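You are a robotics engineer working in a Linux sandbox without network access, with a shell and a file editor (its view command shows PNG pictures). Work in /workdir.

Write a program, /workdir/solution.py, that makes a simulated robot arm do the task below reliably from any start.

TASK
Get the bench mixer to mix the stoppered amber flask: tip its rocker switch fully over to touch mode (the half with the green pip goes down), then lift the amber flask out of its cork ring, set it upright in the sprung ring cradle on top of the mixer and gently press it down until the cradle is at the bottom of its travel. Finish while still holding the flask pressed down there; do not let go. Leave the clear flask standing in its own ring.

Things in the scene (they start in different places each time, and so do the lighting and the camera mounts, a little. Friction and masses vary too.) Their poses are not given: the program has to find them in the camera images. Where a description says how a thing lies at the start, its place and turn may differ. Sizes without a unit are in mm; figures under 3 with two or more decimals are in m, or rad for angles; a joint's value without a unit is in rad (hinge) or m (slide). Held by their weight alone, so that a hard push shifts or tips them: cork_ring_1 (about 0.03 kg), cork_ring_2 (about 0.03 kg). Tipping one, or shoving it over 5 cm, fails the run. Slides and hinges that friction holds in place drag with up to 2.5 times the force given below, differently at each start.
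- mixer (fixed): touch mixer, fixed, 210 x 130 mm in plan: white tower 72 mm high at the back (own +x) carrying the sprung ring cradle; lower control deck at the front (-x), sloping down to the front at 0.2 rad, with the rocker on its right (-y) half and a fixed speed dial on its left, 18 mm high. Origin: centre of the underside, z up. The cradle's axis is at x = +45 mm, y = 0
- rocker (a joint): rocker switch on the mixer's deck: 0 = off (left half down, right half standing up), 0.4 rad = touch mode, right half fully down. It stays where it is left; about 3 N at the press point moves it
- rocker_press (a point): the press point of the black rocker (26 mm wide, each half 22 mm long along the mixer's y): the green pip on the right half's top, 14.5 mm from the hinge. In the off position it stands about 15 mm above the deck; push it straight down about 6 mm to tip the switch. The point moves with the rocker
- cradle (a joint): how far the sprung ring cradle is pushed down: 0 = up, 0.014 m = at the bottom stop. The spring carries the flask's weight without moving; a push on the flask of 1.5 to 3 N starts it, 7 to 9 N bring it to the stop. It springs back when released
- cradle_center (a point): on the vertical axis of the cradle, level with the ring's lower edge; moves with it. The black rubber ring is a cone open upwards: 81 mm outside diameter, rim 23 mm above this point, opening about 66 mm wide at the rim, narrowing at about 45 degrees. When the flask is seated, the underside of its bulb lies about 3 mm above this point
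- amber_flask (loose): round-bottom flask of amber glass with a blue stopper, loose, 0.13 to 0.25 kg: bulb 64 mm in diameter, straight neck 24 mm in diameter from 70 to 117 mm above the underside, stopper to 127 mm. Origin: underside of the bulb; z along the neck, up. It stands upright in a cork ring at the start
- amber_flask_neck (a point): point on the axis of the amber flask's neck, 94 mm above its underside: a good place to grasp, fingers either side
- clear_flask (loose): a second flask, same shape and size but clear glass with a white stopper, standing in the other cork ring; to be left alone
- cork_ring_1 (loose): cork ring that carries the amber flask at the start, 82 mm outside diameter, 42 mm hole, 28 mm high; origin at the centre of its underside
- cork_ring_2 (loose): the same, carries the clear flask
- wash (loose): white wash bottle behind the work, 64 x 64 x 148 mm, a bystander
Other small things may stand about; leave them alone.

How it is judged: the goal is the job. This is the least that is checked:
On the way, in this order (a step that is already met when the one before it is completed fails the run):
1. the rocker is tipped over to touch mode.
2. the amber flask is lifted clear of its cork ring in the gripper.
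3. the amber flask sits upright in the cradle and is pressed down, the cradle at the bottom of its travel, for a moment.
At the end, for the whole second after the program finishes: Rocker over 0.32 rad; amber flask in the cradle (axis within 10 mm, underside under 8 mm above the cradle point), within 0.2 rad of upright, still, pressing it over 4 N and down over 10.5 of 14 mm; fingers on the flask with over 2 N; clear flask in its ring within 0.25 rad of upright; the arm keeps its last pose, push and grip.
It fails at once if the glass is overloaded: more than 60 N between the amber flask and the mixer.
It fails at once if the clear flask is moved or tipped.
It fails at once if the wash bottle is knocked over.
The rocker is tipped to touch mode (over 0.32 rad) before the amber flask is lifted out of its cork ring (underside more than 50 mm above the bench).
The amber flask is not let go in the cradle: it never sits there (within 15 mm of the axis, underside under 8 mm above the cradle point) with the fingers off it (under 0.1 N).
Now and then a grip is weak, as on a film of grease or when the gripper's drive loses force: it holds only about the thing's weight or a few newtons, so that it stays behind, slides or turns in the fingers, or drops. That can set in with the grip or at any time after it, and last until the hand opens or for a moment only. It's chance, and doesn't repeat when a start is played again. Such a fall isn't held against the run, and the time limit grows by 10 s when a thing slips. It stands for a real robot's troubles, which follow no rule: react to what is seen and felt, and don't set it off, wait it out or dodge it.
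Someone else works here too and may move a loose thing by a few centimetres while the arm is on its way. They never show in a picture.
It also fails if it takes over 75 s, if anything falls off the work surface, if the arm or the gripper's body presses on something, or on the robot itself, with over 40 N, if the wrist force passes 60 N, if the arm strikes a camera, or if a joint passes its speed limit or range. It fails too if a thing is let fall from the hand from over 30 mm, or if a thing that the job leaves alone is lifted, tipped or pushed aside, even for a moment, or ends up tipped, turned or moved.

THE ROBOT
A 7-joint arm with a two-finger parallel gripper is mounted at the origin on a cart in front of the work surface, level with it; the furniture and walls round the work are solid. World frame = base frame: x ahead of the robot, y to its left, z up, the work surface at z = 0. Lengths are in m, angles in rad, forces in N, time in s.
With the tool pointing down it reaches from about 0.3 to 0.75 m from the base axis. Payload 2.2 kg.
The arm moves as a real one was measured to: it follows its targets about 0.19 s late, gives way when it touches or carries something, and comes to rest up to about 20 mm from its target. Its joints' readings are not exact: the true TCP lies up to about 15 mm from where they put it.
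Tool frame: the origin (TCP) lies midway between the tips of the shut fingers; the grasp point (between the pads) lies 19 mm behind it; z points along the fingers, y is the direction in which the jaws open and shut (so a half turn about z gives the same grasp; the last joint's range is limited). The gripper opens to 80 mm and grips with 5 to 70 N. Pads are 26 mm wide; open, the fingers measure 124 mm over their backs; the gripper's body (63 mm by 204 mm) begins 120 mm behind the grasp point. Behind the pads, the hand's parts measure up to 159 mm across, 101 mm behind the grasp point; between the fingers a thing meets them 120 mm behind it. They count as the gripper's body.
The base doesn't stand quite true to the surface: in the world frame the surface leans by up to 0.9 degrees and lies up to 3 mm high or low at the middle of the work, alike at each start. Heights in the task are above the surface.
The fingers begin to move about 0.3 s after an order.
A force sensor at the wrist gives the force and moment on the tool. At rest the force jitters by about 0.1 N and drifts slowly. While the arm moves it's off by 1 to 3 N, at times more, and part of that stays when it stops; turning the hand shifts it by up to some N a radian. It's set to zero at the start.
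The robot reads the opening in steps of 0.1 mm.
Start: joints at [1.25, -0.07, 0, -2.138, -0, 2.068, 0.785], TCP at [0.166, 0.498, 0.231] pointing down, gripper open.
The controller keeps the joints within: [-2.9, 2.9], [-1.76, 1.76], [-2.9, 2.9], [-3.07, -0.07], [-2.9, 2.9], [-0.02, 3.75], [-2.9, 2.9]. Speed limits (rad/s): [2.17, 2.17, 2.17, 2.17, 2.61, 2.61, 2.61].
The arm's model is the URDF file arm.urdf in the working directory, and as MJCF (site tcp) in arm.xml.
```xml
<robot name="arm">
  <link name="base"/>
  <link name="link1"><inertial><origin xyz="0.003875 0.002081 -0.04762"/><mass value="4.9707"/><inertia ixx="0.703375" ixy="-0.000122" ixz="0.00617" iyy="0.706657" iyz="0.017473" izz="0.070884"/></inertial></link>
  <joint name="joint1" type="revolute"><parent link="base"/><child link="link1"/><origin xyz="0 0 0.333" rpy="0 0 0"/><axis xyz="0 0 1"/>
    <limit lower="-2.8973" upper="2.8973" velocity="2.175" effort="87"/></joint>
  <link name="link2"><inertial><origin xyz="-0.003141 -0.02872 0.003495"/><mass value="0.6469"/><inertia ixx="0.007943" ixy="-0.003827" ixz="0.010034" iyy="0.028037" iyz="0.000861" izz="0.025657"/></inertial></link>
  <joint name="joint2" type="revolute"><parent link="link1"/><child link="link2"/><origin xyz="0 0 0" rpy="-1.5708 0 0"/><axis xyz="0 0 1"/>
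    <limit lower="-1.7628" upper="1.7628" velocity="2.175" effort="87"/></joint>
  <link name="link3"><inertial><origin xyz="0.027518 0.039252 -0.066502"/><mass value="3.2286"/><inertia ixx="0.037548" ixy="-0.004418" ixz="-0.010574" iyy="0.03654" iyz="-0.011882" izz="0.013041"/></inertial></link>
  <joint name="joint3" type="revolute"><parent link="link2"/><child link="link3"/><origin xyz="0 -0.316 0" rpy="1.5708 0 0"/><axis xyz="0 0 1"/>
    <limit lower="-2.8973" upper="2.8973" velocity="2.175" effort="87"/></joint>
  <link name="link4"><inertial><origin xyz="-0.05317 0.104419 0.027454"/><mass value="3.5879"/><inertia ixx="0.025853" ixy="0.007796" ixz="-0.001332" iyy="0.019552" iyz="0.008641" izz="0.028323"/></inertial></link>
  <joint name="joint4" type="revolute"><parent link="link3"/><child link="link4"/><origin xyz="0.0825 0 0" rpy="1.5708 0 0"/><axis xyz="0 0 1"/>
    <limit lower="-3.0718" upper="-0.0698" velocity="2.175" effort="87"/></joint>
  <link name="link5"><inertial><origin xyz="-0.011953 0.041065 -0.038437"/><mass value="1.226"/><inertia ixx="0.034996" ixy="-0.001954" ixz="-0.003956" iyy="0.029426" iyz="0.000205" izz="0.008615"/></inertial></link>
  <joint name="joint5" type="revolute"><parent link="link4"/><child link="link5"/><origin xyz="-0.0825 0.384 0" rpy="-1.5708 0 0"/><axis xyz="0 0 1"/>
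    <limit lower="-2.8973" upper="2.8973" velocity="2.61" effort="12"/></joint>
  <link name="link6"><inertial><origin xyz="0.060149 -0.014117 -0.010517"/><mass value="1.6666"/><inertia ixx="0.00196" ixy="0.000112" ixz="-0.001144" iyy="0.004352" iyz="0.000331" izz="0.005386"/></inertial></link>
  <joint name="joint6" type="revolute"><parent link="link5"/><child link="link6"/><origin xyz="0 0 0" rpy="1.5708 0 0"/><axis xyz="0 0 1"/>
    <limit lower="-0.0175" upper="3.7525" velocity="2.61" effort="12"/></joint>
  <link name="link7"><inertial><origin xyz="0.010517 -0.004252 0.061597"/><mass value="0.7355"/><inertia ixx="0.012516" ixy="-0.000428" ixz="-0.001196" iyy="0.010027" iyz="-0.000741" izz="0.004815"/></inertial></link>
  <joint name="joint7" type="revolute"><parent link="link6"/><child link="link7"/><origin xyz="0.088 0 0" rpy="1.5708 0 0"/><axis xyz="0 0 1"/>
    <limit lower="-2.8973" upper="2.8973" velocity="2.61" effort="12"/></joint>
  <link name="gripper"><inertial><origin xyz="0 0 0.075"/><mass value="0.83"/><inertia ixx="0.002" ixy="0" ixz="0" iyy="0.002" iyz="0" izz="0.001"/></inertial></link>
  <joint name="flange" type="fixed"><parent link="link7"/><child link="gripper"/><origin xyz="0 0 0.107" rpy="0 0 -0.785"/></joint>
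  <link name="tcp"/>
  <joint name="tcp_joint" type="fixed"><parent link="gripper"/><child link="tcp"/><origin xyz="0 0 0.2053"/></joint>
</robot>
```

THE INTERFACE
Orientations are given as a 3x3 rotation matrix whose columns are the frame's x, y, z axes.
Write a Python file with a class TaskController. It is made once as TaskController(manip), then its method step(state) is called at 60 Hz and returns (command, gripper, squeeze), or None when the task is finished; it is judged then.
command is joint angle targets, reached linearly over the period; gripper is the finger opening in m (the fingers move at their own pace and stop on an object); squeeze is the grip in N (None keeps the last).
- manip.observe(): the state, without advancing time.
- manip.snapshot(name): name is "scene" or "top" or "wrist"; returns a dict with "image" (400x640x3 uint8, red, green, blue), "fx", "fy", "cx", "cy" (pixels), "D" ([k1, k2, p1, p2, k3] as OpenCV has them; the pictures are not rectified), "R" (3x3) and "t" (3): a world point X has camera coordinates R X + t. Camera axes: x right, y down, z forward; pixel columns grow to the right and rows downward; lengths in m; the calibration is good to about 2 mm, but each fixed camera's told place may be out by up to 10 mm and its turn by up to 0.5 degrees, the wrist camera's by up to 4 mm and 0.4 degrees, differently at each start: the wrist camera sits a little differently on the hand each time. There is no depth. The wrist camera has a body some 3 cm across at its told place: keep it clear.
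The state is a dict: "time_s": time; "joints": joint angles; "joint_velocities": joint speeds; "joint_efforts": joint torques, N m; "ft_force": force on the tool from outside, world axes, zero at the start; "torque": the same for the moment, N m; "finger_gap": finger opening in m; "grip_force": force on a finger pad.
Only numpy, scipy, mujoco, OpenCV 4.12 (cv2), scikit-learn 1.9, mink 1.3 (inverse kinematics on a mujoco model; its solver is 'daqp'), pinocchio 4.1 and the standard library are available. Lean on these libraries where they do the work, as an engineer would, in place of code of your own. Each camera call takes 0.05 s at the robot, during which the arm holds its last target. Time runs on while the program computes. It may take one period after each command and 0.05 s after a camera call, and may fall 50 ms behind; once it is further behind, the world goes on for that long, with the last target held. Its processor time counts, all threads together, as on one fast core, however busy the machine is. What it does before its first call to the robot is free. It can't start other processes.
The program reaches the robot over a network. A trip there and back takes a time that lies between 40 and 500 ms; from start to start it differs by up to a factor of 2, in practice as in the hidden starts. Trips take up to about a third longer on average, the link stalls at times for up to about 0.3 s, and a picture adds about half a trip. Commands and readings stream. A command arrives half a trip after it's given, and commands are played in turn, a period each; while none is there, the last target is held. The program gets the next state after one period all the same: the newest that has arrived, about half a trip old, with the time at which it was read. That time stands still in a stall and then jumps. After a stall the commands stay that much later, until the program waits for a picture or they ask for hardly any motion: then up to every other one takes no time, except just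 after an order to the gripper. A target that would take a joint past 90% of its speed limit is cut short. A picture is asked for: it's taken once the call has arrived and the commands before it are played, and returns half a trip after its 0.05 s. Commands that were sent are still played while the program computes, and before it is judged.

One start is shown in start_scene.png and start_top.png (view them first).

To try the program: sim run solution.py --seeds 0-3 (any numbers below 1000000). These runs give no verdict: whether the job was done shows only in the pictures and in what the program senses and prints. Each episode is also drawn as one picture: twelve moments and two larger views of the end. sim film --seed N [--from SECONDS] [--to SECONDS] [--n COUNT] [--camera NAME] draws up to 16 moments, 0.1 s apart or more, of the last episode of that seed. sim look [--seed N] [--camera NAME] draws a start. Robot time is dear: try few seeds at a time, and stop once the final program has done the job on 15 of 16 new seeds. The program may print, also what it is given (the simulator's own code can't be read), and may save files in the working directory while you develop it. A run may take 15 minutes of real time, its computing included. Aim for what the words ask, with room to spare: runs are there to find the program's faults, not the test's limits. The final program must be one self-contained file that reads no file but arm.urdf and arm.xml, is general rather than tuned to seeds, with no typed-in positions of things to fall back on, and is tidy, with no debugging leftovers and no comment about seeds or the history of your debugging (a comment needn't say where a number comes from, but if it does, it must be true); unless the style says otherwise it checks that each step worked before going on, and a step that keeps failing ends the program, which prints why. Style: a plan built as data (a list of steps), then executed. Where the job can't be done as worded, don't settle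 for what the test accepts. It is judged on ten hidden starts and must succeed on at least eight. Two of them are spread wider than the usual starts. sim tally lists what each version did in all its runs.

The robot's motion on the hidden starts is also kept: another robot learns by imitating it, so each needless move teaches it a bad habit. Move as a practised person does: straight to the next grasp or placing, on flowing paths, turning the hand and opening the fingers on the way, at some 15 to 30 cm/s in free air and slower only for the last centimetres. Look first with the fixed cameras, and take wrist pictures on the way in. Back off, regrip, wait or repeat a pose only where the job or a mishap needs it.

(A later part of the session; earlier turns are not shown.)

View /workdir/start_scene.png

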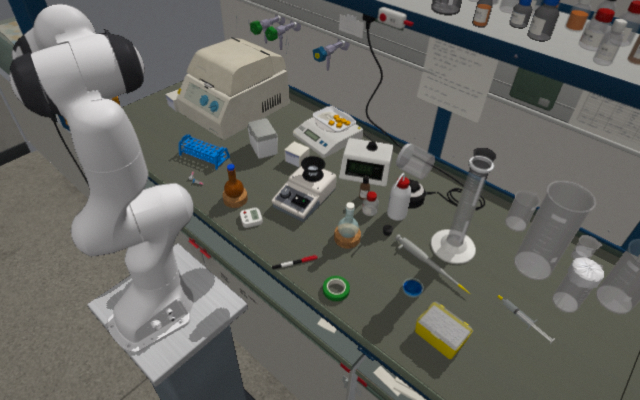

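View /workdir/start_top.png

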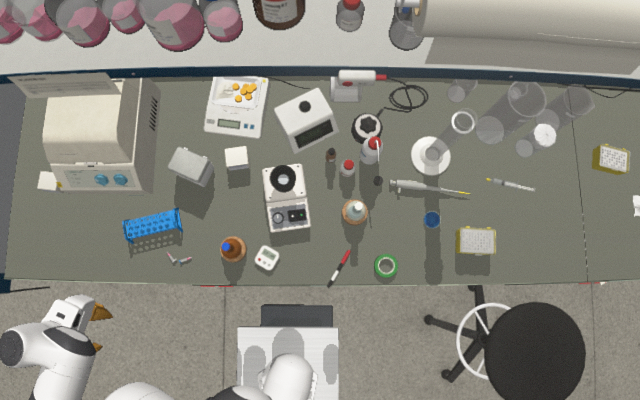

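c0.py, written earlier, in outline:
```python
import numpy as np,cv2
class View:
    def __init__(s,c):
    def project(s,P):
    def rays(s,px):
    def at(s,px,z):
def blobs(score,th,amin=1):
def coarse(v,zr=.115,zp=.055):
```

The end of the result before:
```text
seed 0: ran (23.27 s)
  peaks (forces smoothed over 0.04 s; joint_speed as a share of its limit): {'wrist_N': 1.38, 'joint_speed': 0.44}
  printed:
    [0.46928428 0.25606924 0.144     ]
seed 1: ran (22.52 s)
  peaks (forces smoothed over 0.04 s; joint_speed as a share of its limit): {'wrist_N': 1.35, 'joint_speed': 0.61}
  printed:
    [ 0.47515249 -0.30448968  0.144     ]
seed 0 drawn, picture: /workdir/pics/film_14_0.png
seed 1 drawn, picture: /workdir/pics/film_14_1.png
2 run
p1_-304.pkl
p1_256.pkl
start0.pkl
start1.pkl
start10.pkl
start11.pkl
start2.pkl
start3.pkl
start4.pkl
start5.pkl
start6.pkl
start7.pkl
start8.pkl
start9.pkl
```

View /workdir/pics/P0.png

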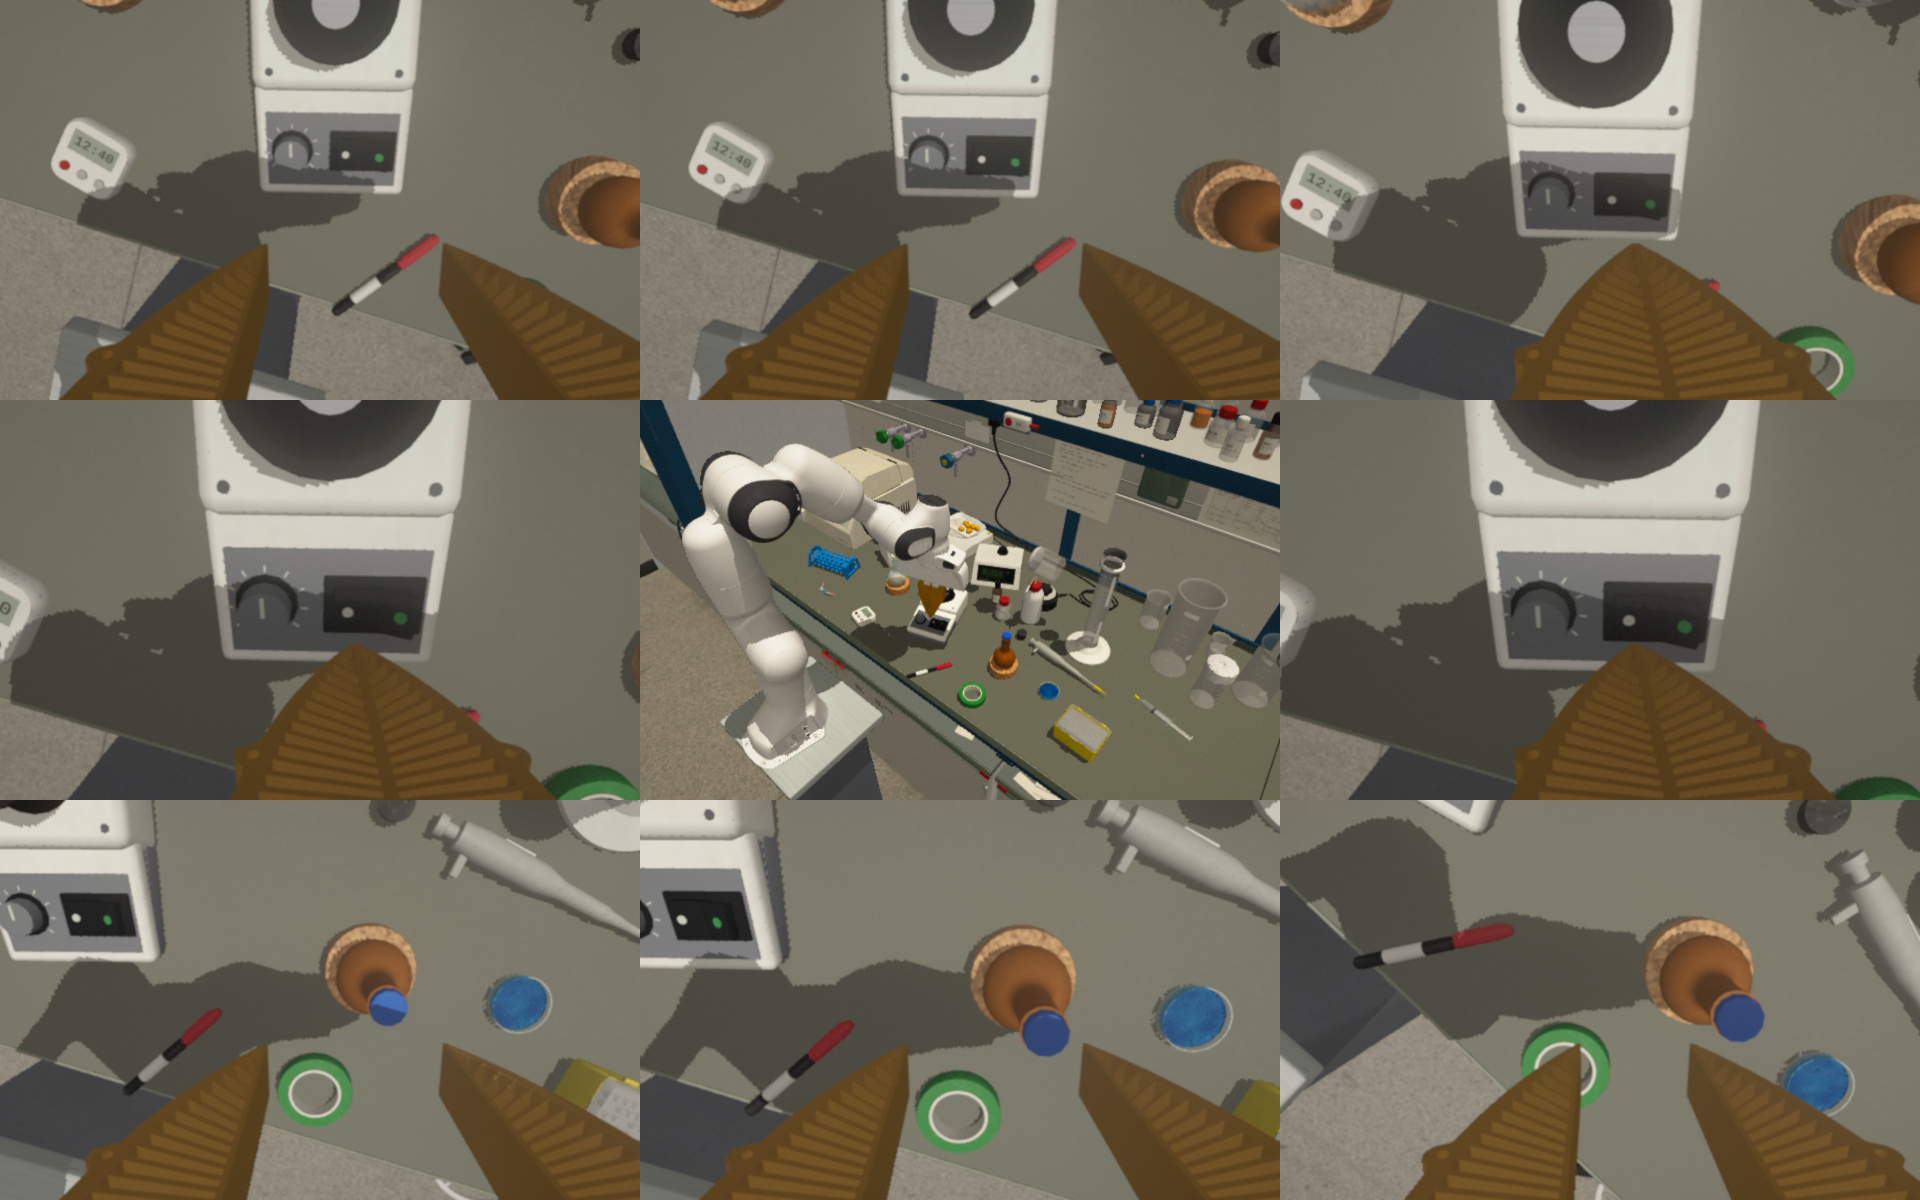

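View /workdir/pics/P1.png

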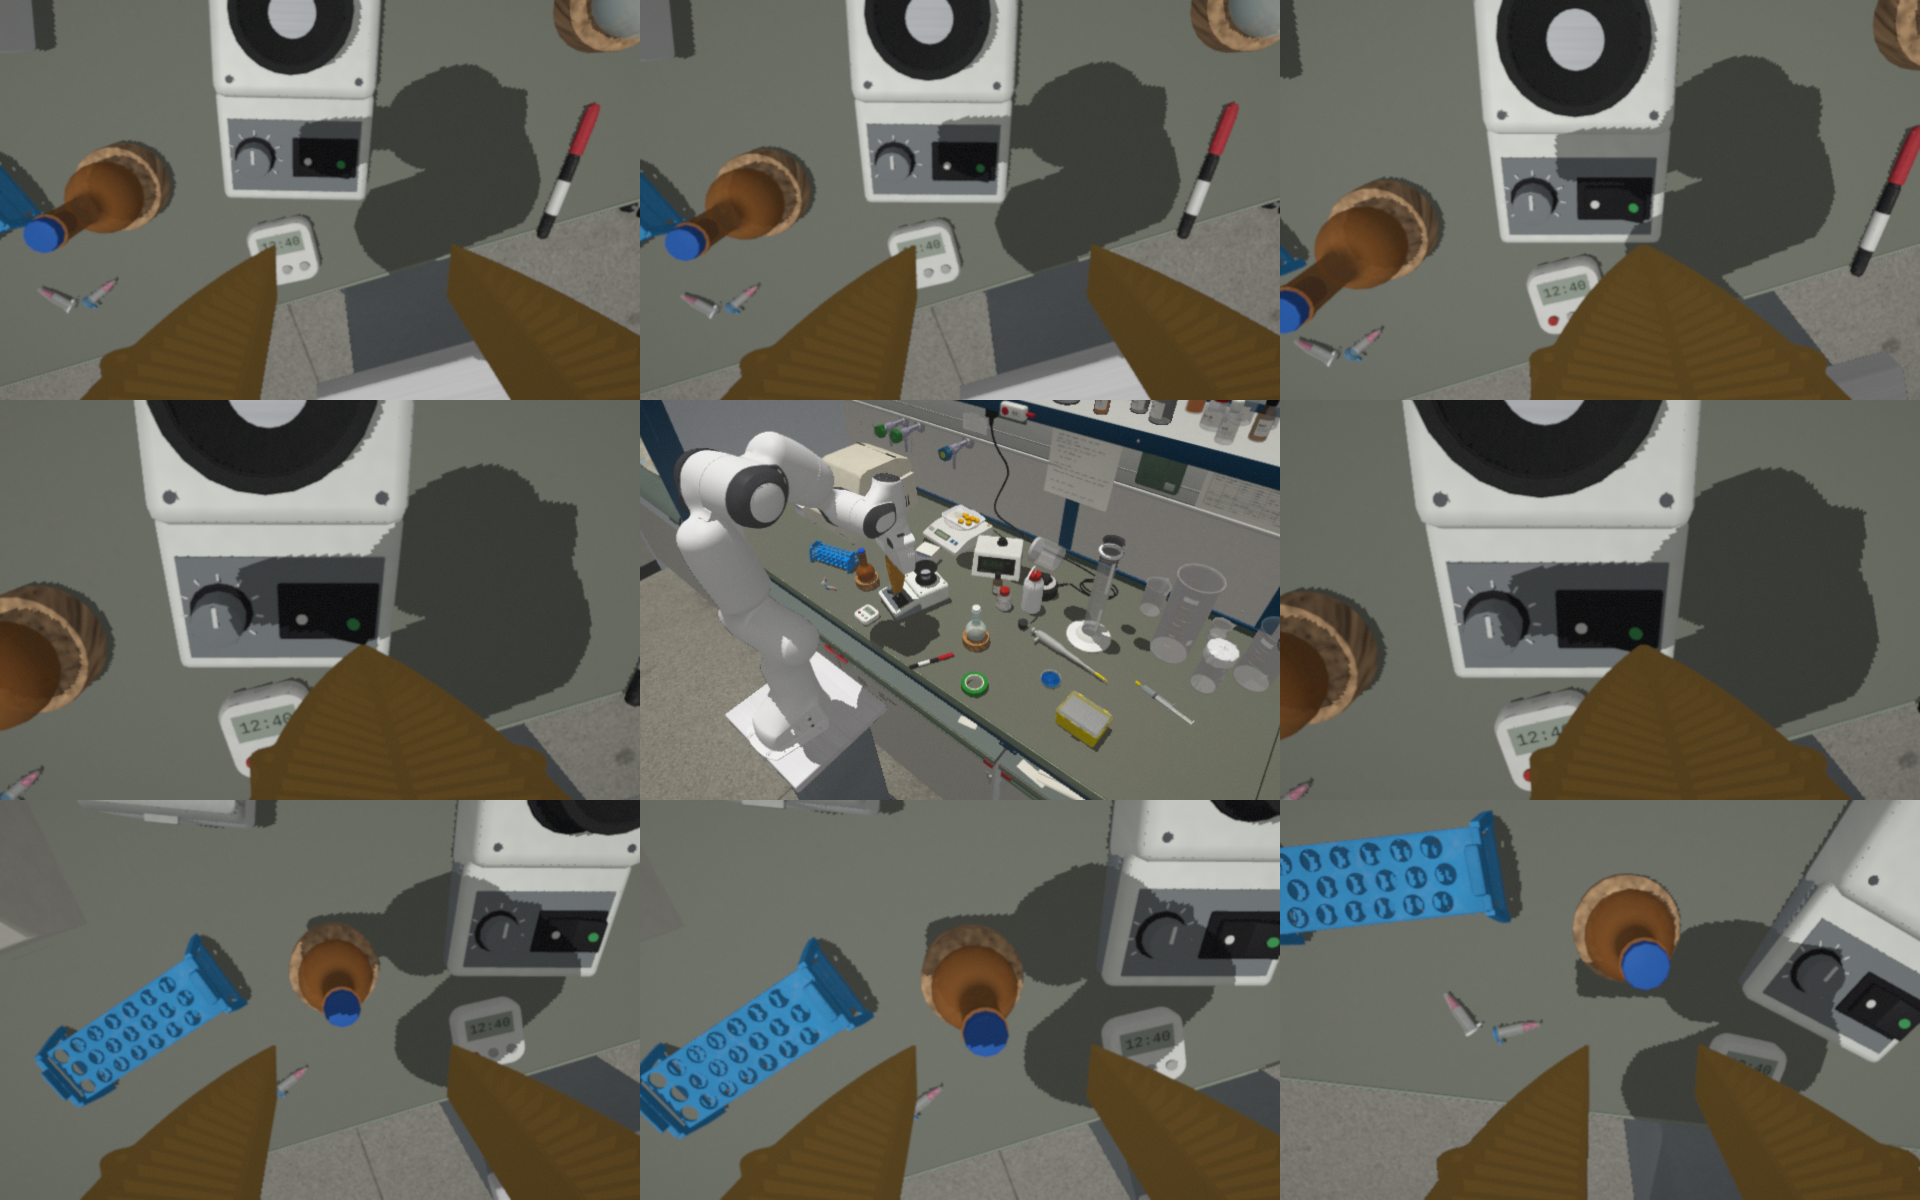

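```bash
cd /workdir; python -c "import matplotlib; print(matplotlib.__version__)"; cat > t1.py <<'E'
import pickle,glob,numpy as np,mujoco
np.set_printoptions(precision=3,suppress=True,linewidth=200)
M=mujoco.MjModel.from_xml_path('arm.xml');d=mujoco.MjData(M)
import matplotlib;matplotlib.use('Agg');import matplotlib.pyplot as plt
fig,ax=plt.subplots(5,2,figsize=(20,14))
def fk(q):
    d.qpos[:]=q;mujoco.mj_forward(M,d);return d.site_xpos[0].copy(),d.qfrc_bias.copy()
for k,f in enumerate(sorted(glob.glob('data/p1_*'))):
    log,pics=pickle.load(open(f,'rb'))
    t=np.array([l[0]['time_s'] for l in log]);q=np.array([l[0]['joints'] for l in log]);c=np.array([l[1] for l in log]);tau=np.array([l[0]['joint_efforts'] for l in log])
    P=np.array([fk(x)[0] for x in q]);C=np.array([fk(x)[0] for x in c]);G=np.array([fk(x)[1] for x in q])
    ax[0,k].plot((P-C)*1e3);ax[0,k].set_ylim(-30,30);ax[1,k].plot(q-c);ax[1,k].set_ylim(-.06,.06);ax[2,k].plot(tau-G);ax[2,k].legend(range(1,8));ax[3,k].plot([l[0]['ft_force'] for l in log]);ax[4,k].plot(np.diff(t))
    for p in pics: print(p[3],t[p[3]-1],p[2]['time_s'],t[p[3]:p[3]+3])
for a in ax.flat:a.grid()
plt.tight_layout();plt.savefig('pics/D.png',dpi=80)
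E
python t1.py
```

View /workdir/pics/D.png

```text
Traceback (most recent call last):
  File "<string>", line 1, in <module>
    import matplotlib; print(matplotlib.__version__)
    ^^^^^^^^^^^^^^^^^
ModuleNotFoundError: No module named 'matplotlib'
Traceback (most recent call last):
  File "/workdir/t1.py", line 4, in <module>
    import matplotlib;matplotlib.use('Agg');import matplotlib.pyplot as plt
    ^^^^^^^^^^^^^^^^^
ModuleNotFoundError: No module named 'matplotlib'
```

```text
The path /workdir/pics/D.png does not exist. Please provide a valid path.
```

```bash
cd /workdir; cat > pl.py <<'E'
import numpy as np,cv2
COL=[(0,0,220),(0,160,0),(220,0,0),(0,170,220),(200,0,200),(180,180,0),(0,0,0)]
def plot(Y,title='',lim=None,x=None,w=900,h=240,marks=()):
    Y=np.asarray(Y,float).reshape(len(Y),-1);x=np.arange(len(Y)) if x is None else np.asarray(x);lo,hi=lim or (np.nanmin(Y),np.nanmax(Y)+1e-9)
    im=np.full((h,w,3),255,np.uint8);X=lambda v:50+(v-x[0])/(x[-1]-x[0])*(w-55);Z=lambda v:h-15-(np.clip(v,lo,hi)-lo)/(hi-lo)*(h-25)
    for v in np.linspace(lo,hi,7): cv2.line(im,(50,int(Z(v))),(w,int(Z(v))),(220,)*3);cv2.putText(im,'%.3g'%v,(0,int(Z(v))+4),0,.38,0)
    for v in np.linspace(x[0],x[-1],11): cv2.putText(im,'%.4g'%v,(int(X(v))-15,h-2),0,.38,0)
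    for k,(v,n) in enumerate(marks): cv2.line(im,(int(X(v)),0),(int(X(v)),h),(180,)*3);cv2.putText(im,n,(int(X(v)),30+12*(k%3)),0,.35,0)
    for j in range(Y.shape[1]): cv2.polylines(im,[np.c_[X(x),Z(Y[:,j])].astype(np.int32)],False,COL[j%7],1,cv2.LINE_AA)
    cv2.putText(im,title,(60,14),0,.5,0);return im
E
cat > t1.py <<'E'
import pickle,glob,numpy as np,mujoco
from pl import *
np.set_printoptions(precision=3,suppress=True,linewidth=200)
M=mujoco.MjModel.from_xml_path('arm.xml');d=mujoco.MjData(M)
def fk(q):
    d.qpos[:]=q;mujoco.mj_forward(M,d);return d.site_xpos[0].copy(),d.qfrc_bias.copy()
o=[]
for k,f in enumerate(sorted(glob.glob('data/p1_*'))):
    log,pics=pickle.load(open(f,'rb'))
    t=np.array([l[0]['time_s'] for l in log]);q=np.array([l[0]['joints'] for l in log]);c=np.array([l[1] for l in log]);tau=np.array([l[0]['joint_efforts'] for l in log])
    P=np.array([fk(x)[0] for x in q]);C=np.array([fk(x)[0] for x in c]);G=np.array([fk(x)[1] for x in q])
    o.append(np.vstack([plot((P-C)*1e3,'err',(-30,30)),plot(q-c,'qerr',(-.06,.06)),plot(tau-G,'tau'),plot([l[0]['ft_force'] for l in log],'F'),plot([l[0]['joint_velocities'] for l in log],'v',(-.15,.15)),plot(np.diff(t),'dt',(0,.12))]))
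    for p in pics: print(p[3],t[p[3]-1],p[2]['time_s'],t[p[3]:p[3]+3])
cv2.imwrite('pics/D.png',np.hstack(o))
E
python t1.py
```

View /workdir/pics/D.png

```text
0 20.875 0.1917 [0.    0.475 0.492]
0 20.875 0.4583 [0.    0.475 0.492]
150 2.9667 3.2833 [2.983 3.3   3.317]
198 4.0583 4.3583 [4.075 4.375 4.383]
306 6.1417 6.4 [6.15  6.417 6.433]
414 8.2 8.5167 [8.217 8.775 8.792]
414 8.2 8.7667 [8.217 8.775 8.792]
522 10.55 10.85 [10.567 10.867 10.883]
720 14.1417 14.4167 [14.158 14.433 14.45 ]
828 16.2167 16.475 [16.233 16.508 16.525]
1092 20.875 21.1583 []
0 21.4917 0.2333 [0.    0.608 0.608]
0 21.4917 0.5917 [0.    0.608 0.608]
150 3.075 3.4333 [3.075 3.45  3.475]
198 4.225 4.575 [4.242 4.592 4.608]
306 6.3167 6.725 [6.342 6.742 6.758]
414 8.4833 8.825 [8.5   9.183 9.2  ]
414 8.4833 9.175 [8.5   9.183 9.2  ]
522 10.9667 11.3083 [10.983 11.325 11.342]
720 14.6083 14.975 [14.617 14.992 15.008]
828 16.7583 17.1 [16.775 17.117 17.133]
1092 21.4917 21.8583 []
```

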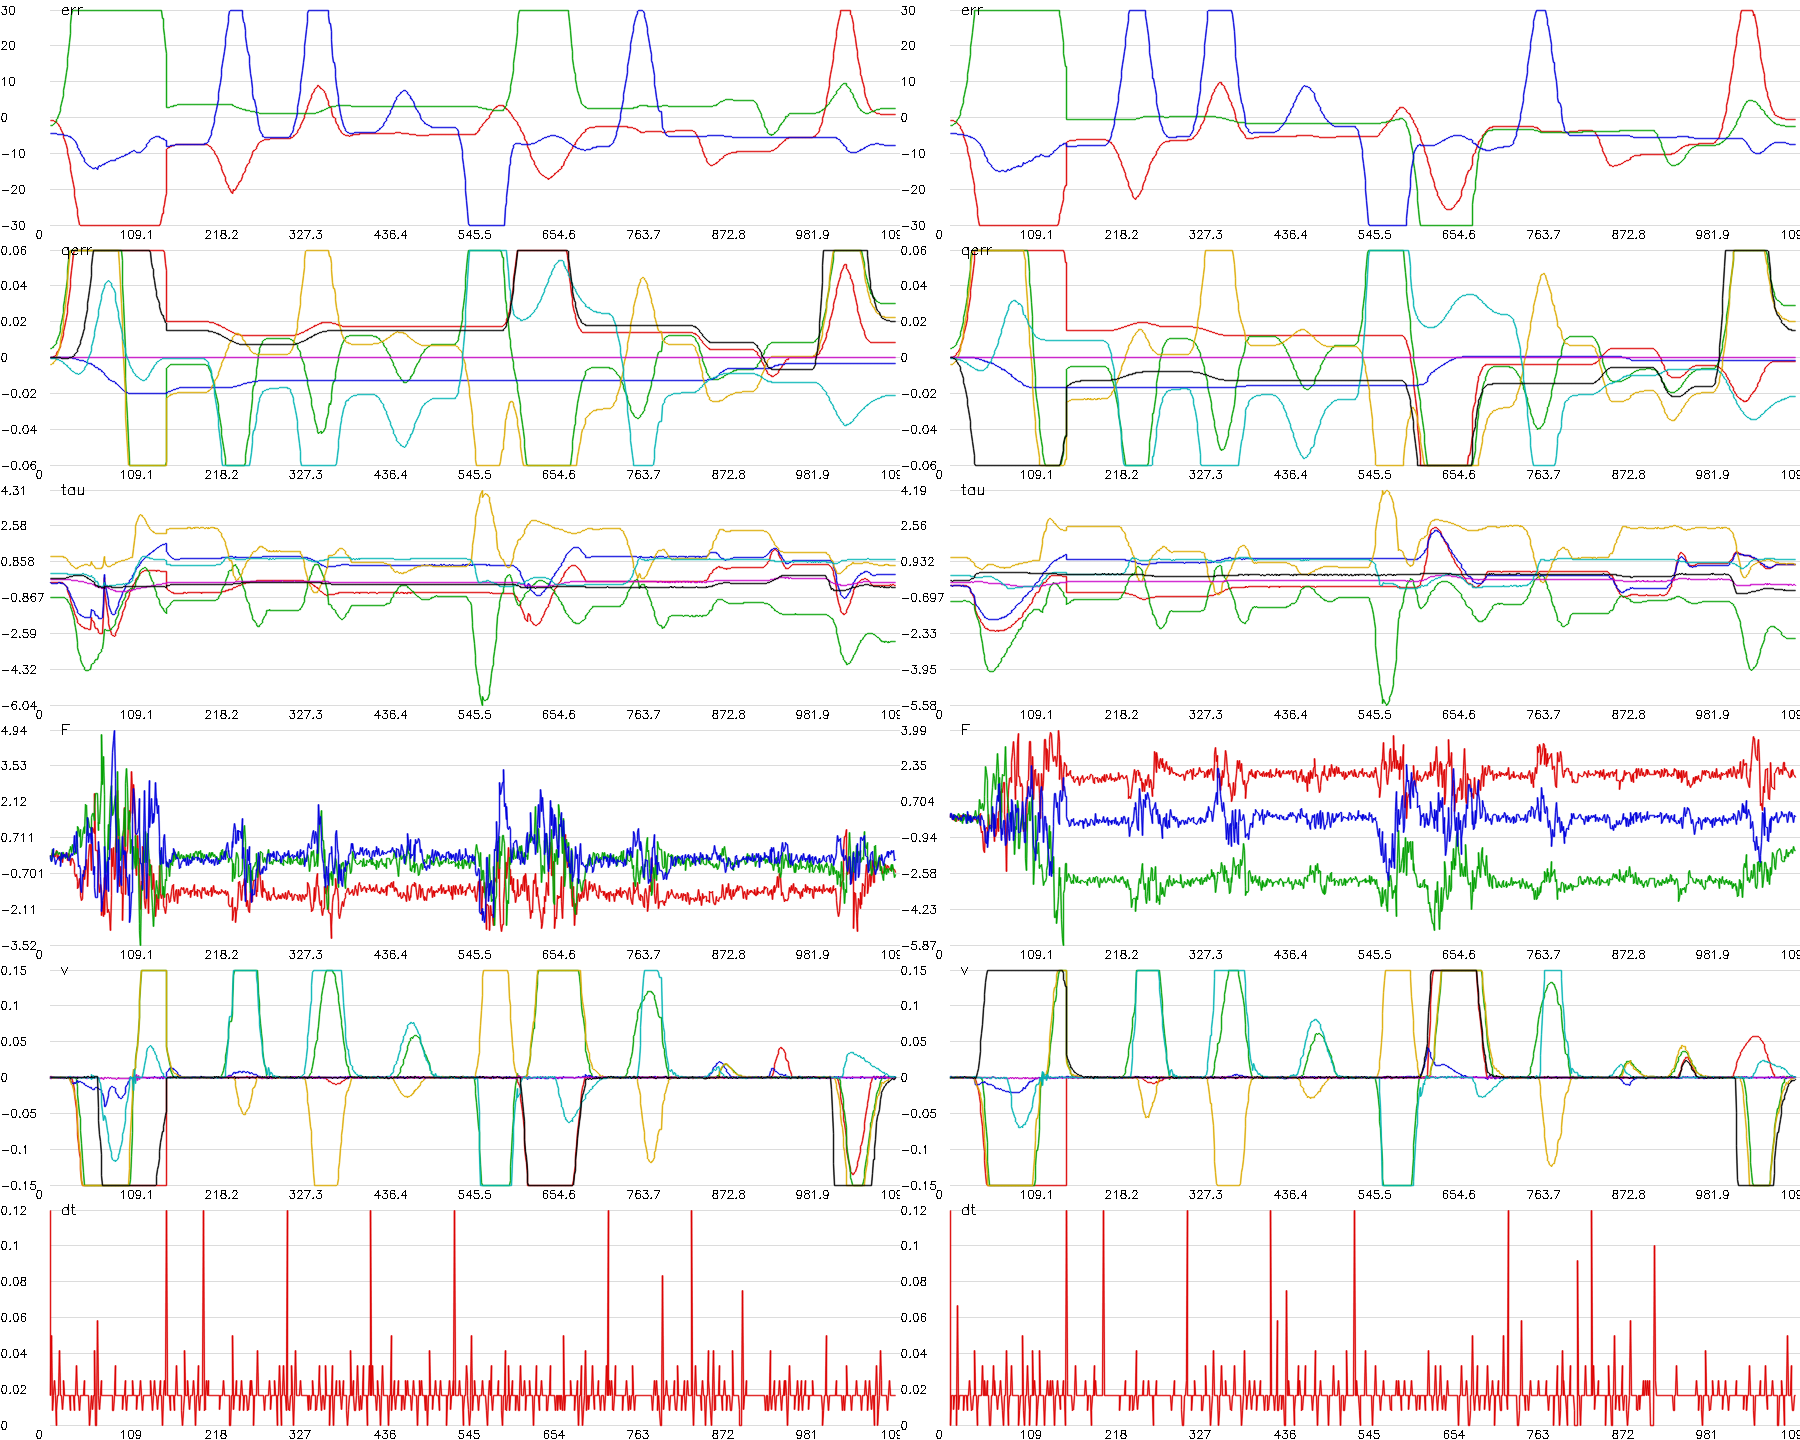

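```bash
cd /workdir; cat > t2.py <<'E'
import pickle,glob,numpy as np,mujoco
np.set_printoptions(precision=3,suppress=True,linewidth=200)
M=mujoco.MjModel.from_xml_path('arm.xml');d=mujoco.MjData(M)
from scipy.ndimage import gaussian_filter1d as gf
def kin(q,v=0,a=0):
    d.qpos[:]=q;d.qvel[:]=v;mujoco.mj_forward(M,d);J=np.zeros((6,7));mujoco.mj_jacSite(M,d,J[:3],J[3:],0);d.qacc[:]=a;r=np.zeros(7);mujoco.mj_rne(M,d,1,r)
    Jf=np.zeros((6,7));mujoco.mj_jacBody(M,d,Jf[:3],Jf[3:],M.nbody-1);return J,Jf,r+M.dof_armature*a
for f in sorted(glob.glob('data/p1_*')):
    log,pics=pickle.load(open(f,'rb'))
    g=lambda k:np.array([l[0][k] for l in log]);t,q,v,tau=g('time_s'),g('joints'),g('joint_velocities'),g('joint_efforts');c=np.array([l[1] for l in log])
    rest=[i for i in range(30,len(t)) if np.abs(v[i]).max()<.004 and np.abs(c[i]-c[i-25]).max()<1e-5]
    for w in (0,1):
      A=[];b=[]
      for i in rest:
        k=kin(q[i]);J=k[w];e=c[i]-q[i]
        A.append(np.c_[np.diag(e),J[:3].T@J[:3]@e,J[3:].T@J[3:]@e,k[1][2],np.eye(7)]);b.append(tau[i]-k[2])
      A=np.vstack(A);b=np.hstack(b);x=np.linalg.lstsq(A,b,rcond=1e-7)[0];print(w,x,(A@x-b).reshape(-1,7).std(0))
    tu,iu=np.unique(t,return_index=True);a=gf(np.gradient(v[iu],tu,axis=0),2,axis=0)
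    r=np.array([tau[i]-kin(q[i],v[i],a[n])[2] for n,i in enumerate(iu)]);V=v[iu]
    for j in range(7):
        m=np.abs(V[:,j])>.01
        if m.sum()>10:
            A=np.c_[np.sign(V[m,j]),V[m,j],np.ones(m.sum())];x=np.linalg.lstsq(A,r[m,j],rcond=None)[0];print(j+1,x,(A@x-r[m,j]).std())
    print('tau0',tau[0]-kin(q[0])[2])
E
python t2.py
```

```text
0 [ 48.478  46.117  41.496  29.2   856.297  27.887  20.1   260.174   0.697   3.17    0.536   1.512   0.518  -1.397  -0.048  -0.396   0.031] [0.082 0.112 0.093 0.094 0.029 0.078 0.024]
1 [  50.138   27.813   35.89    25.462 2067.531   23.425    8.128  397.176   17.514    1.075    0.41     0.803    0.439   -0.595    0.038   -0.171    0.061] [0.042 0.027 0.043 0.037 0.011 0.01  0.005]
1 [0.842 0.36  0.127] 0.1572304790983579
2 [ 1.055 -0.479 -1.811] 0.26618528220257903
3 [ 1.064 -6.887  0.141] 0.15442435259780038
4 [ 0.921 -0.113  1.593] 0.12965696445101427
6 [ 0.599 -0.018  0.385] 0.04433043030706774
7 [ 0.177  0.035 -0.177] 0.02823192511365521
tau0 [-0.153 -0.867 -0.169  1.112  0.002  0.303  0.063]
0 [   38.066    47.37     55.846    31.776 -2308.032    28.056    21.75    274.723    -0.751     1.601     0.094     0.876     0.058    -0.746     0.017    -0.277     0.072] [0.104 0.095 0.098 0.117 0.063 0.085 0.035]
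1 [  37.058   29.7     52.799   25.696 1832.673   24.849    9.864  397.996   14.707   -0.331    0.108    0.194    0.1      0.128    0.02     0.002    0.062] [0.015 0.011 0.014 0.012 0.004 0.006 0.003]
1 [0.926 0.228 0.049] 0.08185275758606758
2 [ 0.975 -0.075 -1.648] 0.16359234330518013
3 [0.946 0.385 0.201] 0.07570512443812824
4 [ 0.895 -0.016  1.645] 0.11500022183421094
6 [ 0.606 -0.025  0.421] 0.02277234082594985
7 [0.378 0.039 0.003] 0.027830901765616655
tau0 [-0.154 -0.871 -0.171  1.108 -0.001  0.301  0.063]
```

```bash
cd /workdir; cat > t3.py <<'E'
from c0 import *
import pickle,glob
from scipy.optimize import least_squares
from scipy.ndimage import map_coordinates as mc
np.set_printoptions(precision=4,suppress=True,linewidth=200)
def tri(L):
    A=0;B=0
    for v,p in L:
        d=v.rays(p)[0];M=np.eye(3)-np.outer(d,d);A=A+M;B=B+M@v.eye
    X=np.linalg.solve(A,B);return X,np.array([v.project(X)-p for v,p in L]).round(1).ravel()
init={0:dict(g=(371,204),w=(332,200),s1=(241,108),s2=(393,110)),1:dict(g=(353,208),w=(315,204),s1=(222,115),s2=(374,116))}
crops=[]
for k,f in enumerate(sorted(glob.glob('data/p1_*'))):
    log,pics=pickle.load(open(f,'rb'));V=[View(p[1]) for p in pics];W=[V[i] for i in(2,3,4,5,7)];o={}
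    for n,px in init[k].items():
        X=V[4].at(px,dict(g=.06,w=.055,s1=.07,s2=.07)[n])
        for it in range(2):
          L=[]
          for v in W:
            im=v.image.astype(np.float32);r,g,b=im.transpose(2,0,1);S={'g':g-(r+b)/2,'w':im.mean(2)}.get(n,-im.mean(2))
            u=v.project(X).round().astype(int);P=S[u[1]-11:u[1]+12,u[0]-11:u[0]+12];P=P-np.median(P)
            L.append((v,min(blobs(P,P[6:-6,6:-6].max()/2,8),key=lambda b:np.linalg.norm(b[0]-11))[0]+u-11))
          X,res=tri(L)
        o[n]=X;print(n,X,res)
    for v in V[8:11]:
        r,g,b=v.image.astype(np.float32).transpose(2,0,1);u=v.project(o['g']);p=min(blobs(g-np.maximum(r,b),20,10),key=lambda b:np.linalg.norm(b[0]-u))[0];print('far',v.at(p,o['g'][2])-o['g'])
    ey=o['s1']-o['s2'];yaw=np.arctan2(-ey[0],ey[1]);Rz=np.array([[np.cos(yaw),-np.sin(yaw),0],[np.sin(yaw),np.cos(yaw),0],[0,0,1]])
    ring,pip,stp,_=coarse(V[0]);print('top',V[0].at(ring,.115),V[0].at(pip,.064),V[0].at(stp,.144),yaw)
    Cs=[]
    for v in W:
        C=o['g']+Rz@[.11,.04,.055];a=np.linspace(0,2*np.pi,120,endpoint=False);U=np.c_[np.cos(a),np.sin(a),0*a];G=v.image.mean(2)
        for w in(.012,.004):
            rs=.0405+np.linspace(-w,w,61);px=v.project(C+U[:,None]*rs[None,:,None]);ok=(px[...,1].min(1)>1);px=px[ok]
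            pr=mc(G,[px[...,1],px[...,0]],order=3);e=px[np.arange(len(px)),np.gradient(pr,axis=1).argmax(1)];d=v.rays(e)
            s=least_squares(lambda C:np.linalg.norm(v.eye+d*((C[2]-v.eye[2])/d[:,2:])-C,axis=1)-.0405,C,loss='cauchy',f_scale=.0005);C=s.x
        Cs.append(C);print('ring',C,np.median(abs(s.fun)))
    for n in o: print(n,Rz.T@(o[n]-Cs[2]))
    L=[]
    for v in V[8:11]:
        r,g,b=v.image.astype(np.float32).transpose(2,0,1);u=v.project(V[0].at(stp,.144));p=min(blobs(((b-g)/(b+g+10)>.15).astype(float),.5,100),key=lambda b:np.linalg.norm(b[0]-u));L.append((v,p[0]));print(p)
        u=p[0].astype(int);crops.append(cv2.resize(v.image[u[1]-125:u[1]+35,u[0]-95:u[0]+55],None,fx=4,fy=4,interpolation=cv2.INTER_CUBIC))
    X,res=tri(L);print('stopper',X,res,[(v.R@X+v.t)[2] for v,_ in L])
cv2.imwrite('pics/C.png',np.vstack([np.hstack(crops[:3]),np.hstack(crops[3:])])[...,::-1])
E
python t3.py
```

View /workdir/pics/C.png

```text
g [ 0.4681 -0.1031  0.0746] [-0.7  0.4 -0.8  0.4 -0.7  0.2  1.5 -0.6  2.  -0.9]
w [ 0.4613 -0.0763  0.0725] [-0.5  0.1 -0.8  0.2 -0.8  0.3  1.4 -0.4  1.7 -0.4]
s1 [0.5037 0.0007 0.0895] [ 0.4  0.6 -0.   0.6 -0.7  0.9  0.2 -1.4  0.1 -1.8]
s2 [ 0.5345 -0.0939  0.0746] [-0.5  1.3 -0.6  1.1 -0.1 -0.4  0.9 -1.5  1.2 -1.9]
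far [-0.0039 -0.0082  0.    ]
far [-0.004  -0.0081  0.    ]
far [-0.0891 -0.2005  0.    ]
top [ 0.5455 -0.0151  0.115 ] [ 0.4528 -0.0873  0.064 ] [ 0.4752 -0.3045  0.144 ] 0.314195991315212
ring [ 0.5621 -0.0304  0.125 ] 8.231845297252544e-05
ring [ 0.5621 -0.0306  0.1254] 0.00012844282160151543
ring [ 0.5611 -0.0306  0.1255] 0.00011695143819002649
ring [ 0.5602 -0.0298  0.1264] 0.00011674735180721568
ring [ 0.5601 -0.0297  0.127 ] 9.556886933507341e-05
g [-0.1109 -0.0402 -0.051 ]
w [-0.1091 -0.0125 -0.053 ]
s1 [-0.0449  0.0475 -0.036 ]
s2 [-0.0449 -0.0519 -0.051 ]
(array([387.866, 206.567]), np.int32(1067), np.float64(1.0))
(array([405.3298, 232.8172]), np.int32(1625), np.float64(1.0))
(array([458.5868, 217.5257]), np.int32(1769), np.float64(1.0))
stopper [ 0.4847 -0.3255  0.1512] [-0.2  0.7  1.2  0.3 -0.3 -1.4] [np.float64(0.27835459069986535), np.float64(0.2272852871990823), np.float64(0.2207942129061495)]
g [0.4387 0.0443 0.0811] [ 0.6 -0.3  0.4 -0.1  0.   0.8 -0.8 -0.3 -0.9 -0.1]
w [0.4474 0.0699 0.0733] [ 0.8  0.4  1.1 -0.6 -0.1  0.9 -1.3 -0.5 -1.6 -0.5]
s1 [0.5281 0.108  0.0764] [ 0.9  1.4  0.6  1.3 -0.7  0.3 -0.9 -2.1 -1.1 -2.8]
s2 [0.4965 0.014  0.0946] [ 0.1  0.4  0.1  0.6 -0.1  1.8 -0.  -2.  -0.  -2.3]
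far [0.004  0.0112 0.    ]
far [0.0043 0.0123 0.    ]
far [0.0023 0.014  0.    ]
top [0.5506 0.0461 0.115 ] [0.433  0.0483 0.064 ] [0.4693 0.2561 0.144 ] -0.32344566316501583
ring [0.555  0.0456 0.1258] 0.00010595502098807025
ring [0.555  0.0455 0.1254] 9.346963728796426e-05
ring [0.554  0.0449 0.1261] 0.00011451651050051886
ring [0.5527 0.0451 0.1276] 7.165411416440448e-05
ring [0.5525 0.0451 0.1276] 0.00010118223917053235
g [-0.1091 -0.0372 -0.045 ]
w [-0.109  -0.0103 -0.0529]
s1 [-0.0446  0.0516 -0.0497]
s2 [-0.0446 -0.0476 -0.0316]
(array([341.6136, 208.0758]), np.int32(1056), np.float64(1.0))
(array([345.1362, 233.7422]), np.int32(1571), np.float64(1.0))
(array([365.2028, 165.1996]), np.int32(1869), np.float64(1.0))
stopper [0.4703 0.2549 0.1492] [ 0.6  0.5 -0.2 -0.  -0.2 -0.9] [np.float64(0.28056204761318604), np.float64(0.2301803264020707), np.float64(0.2163308594057885)]
```

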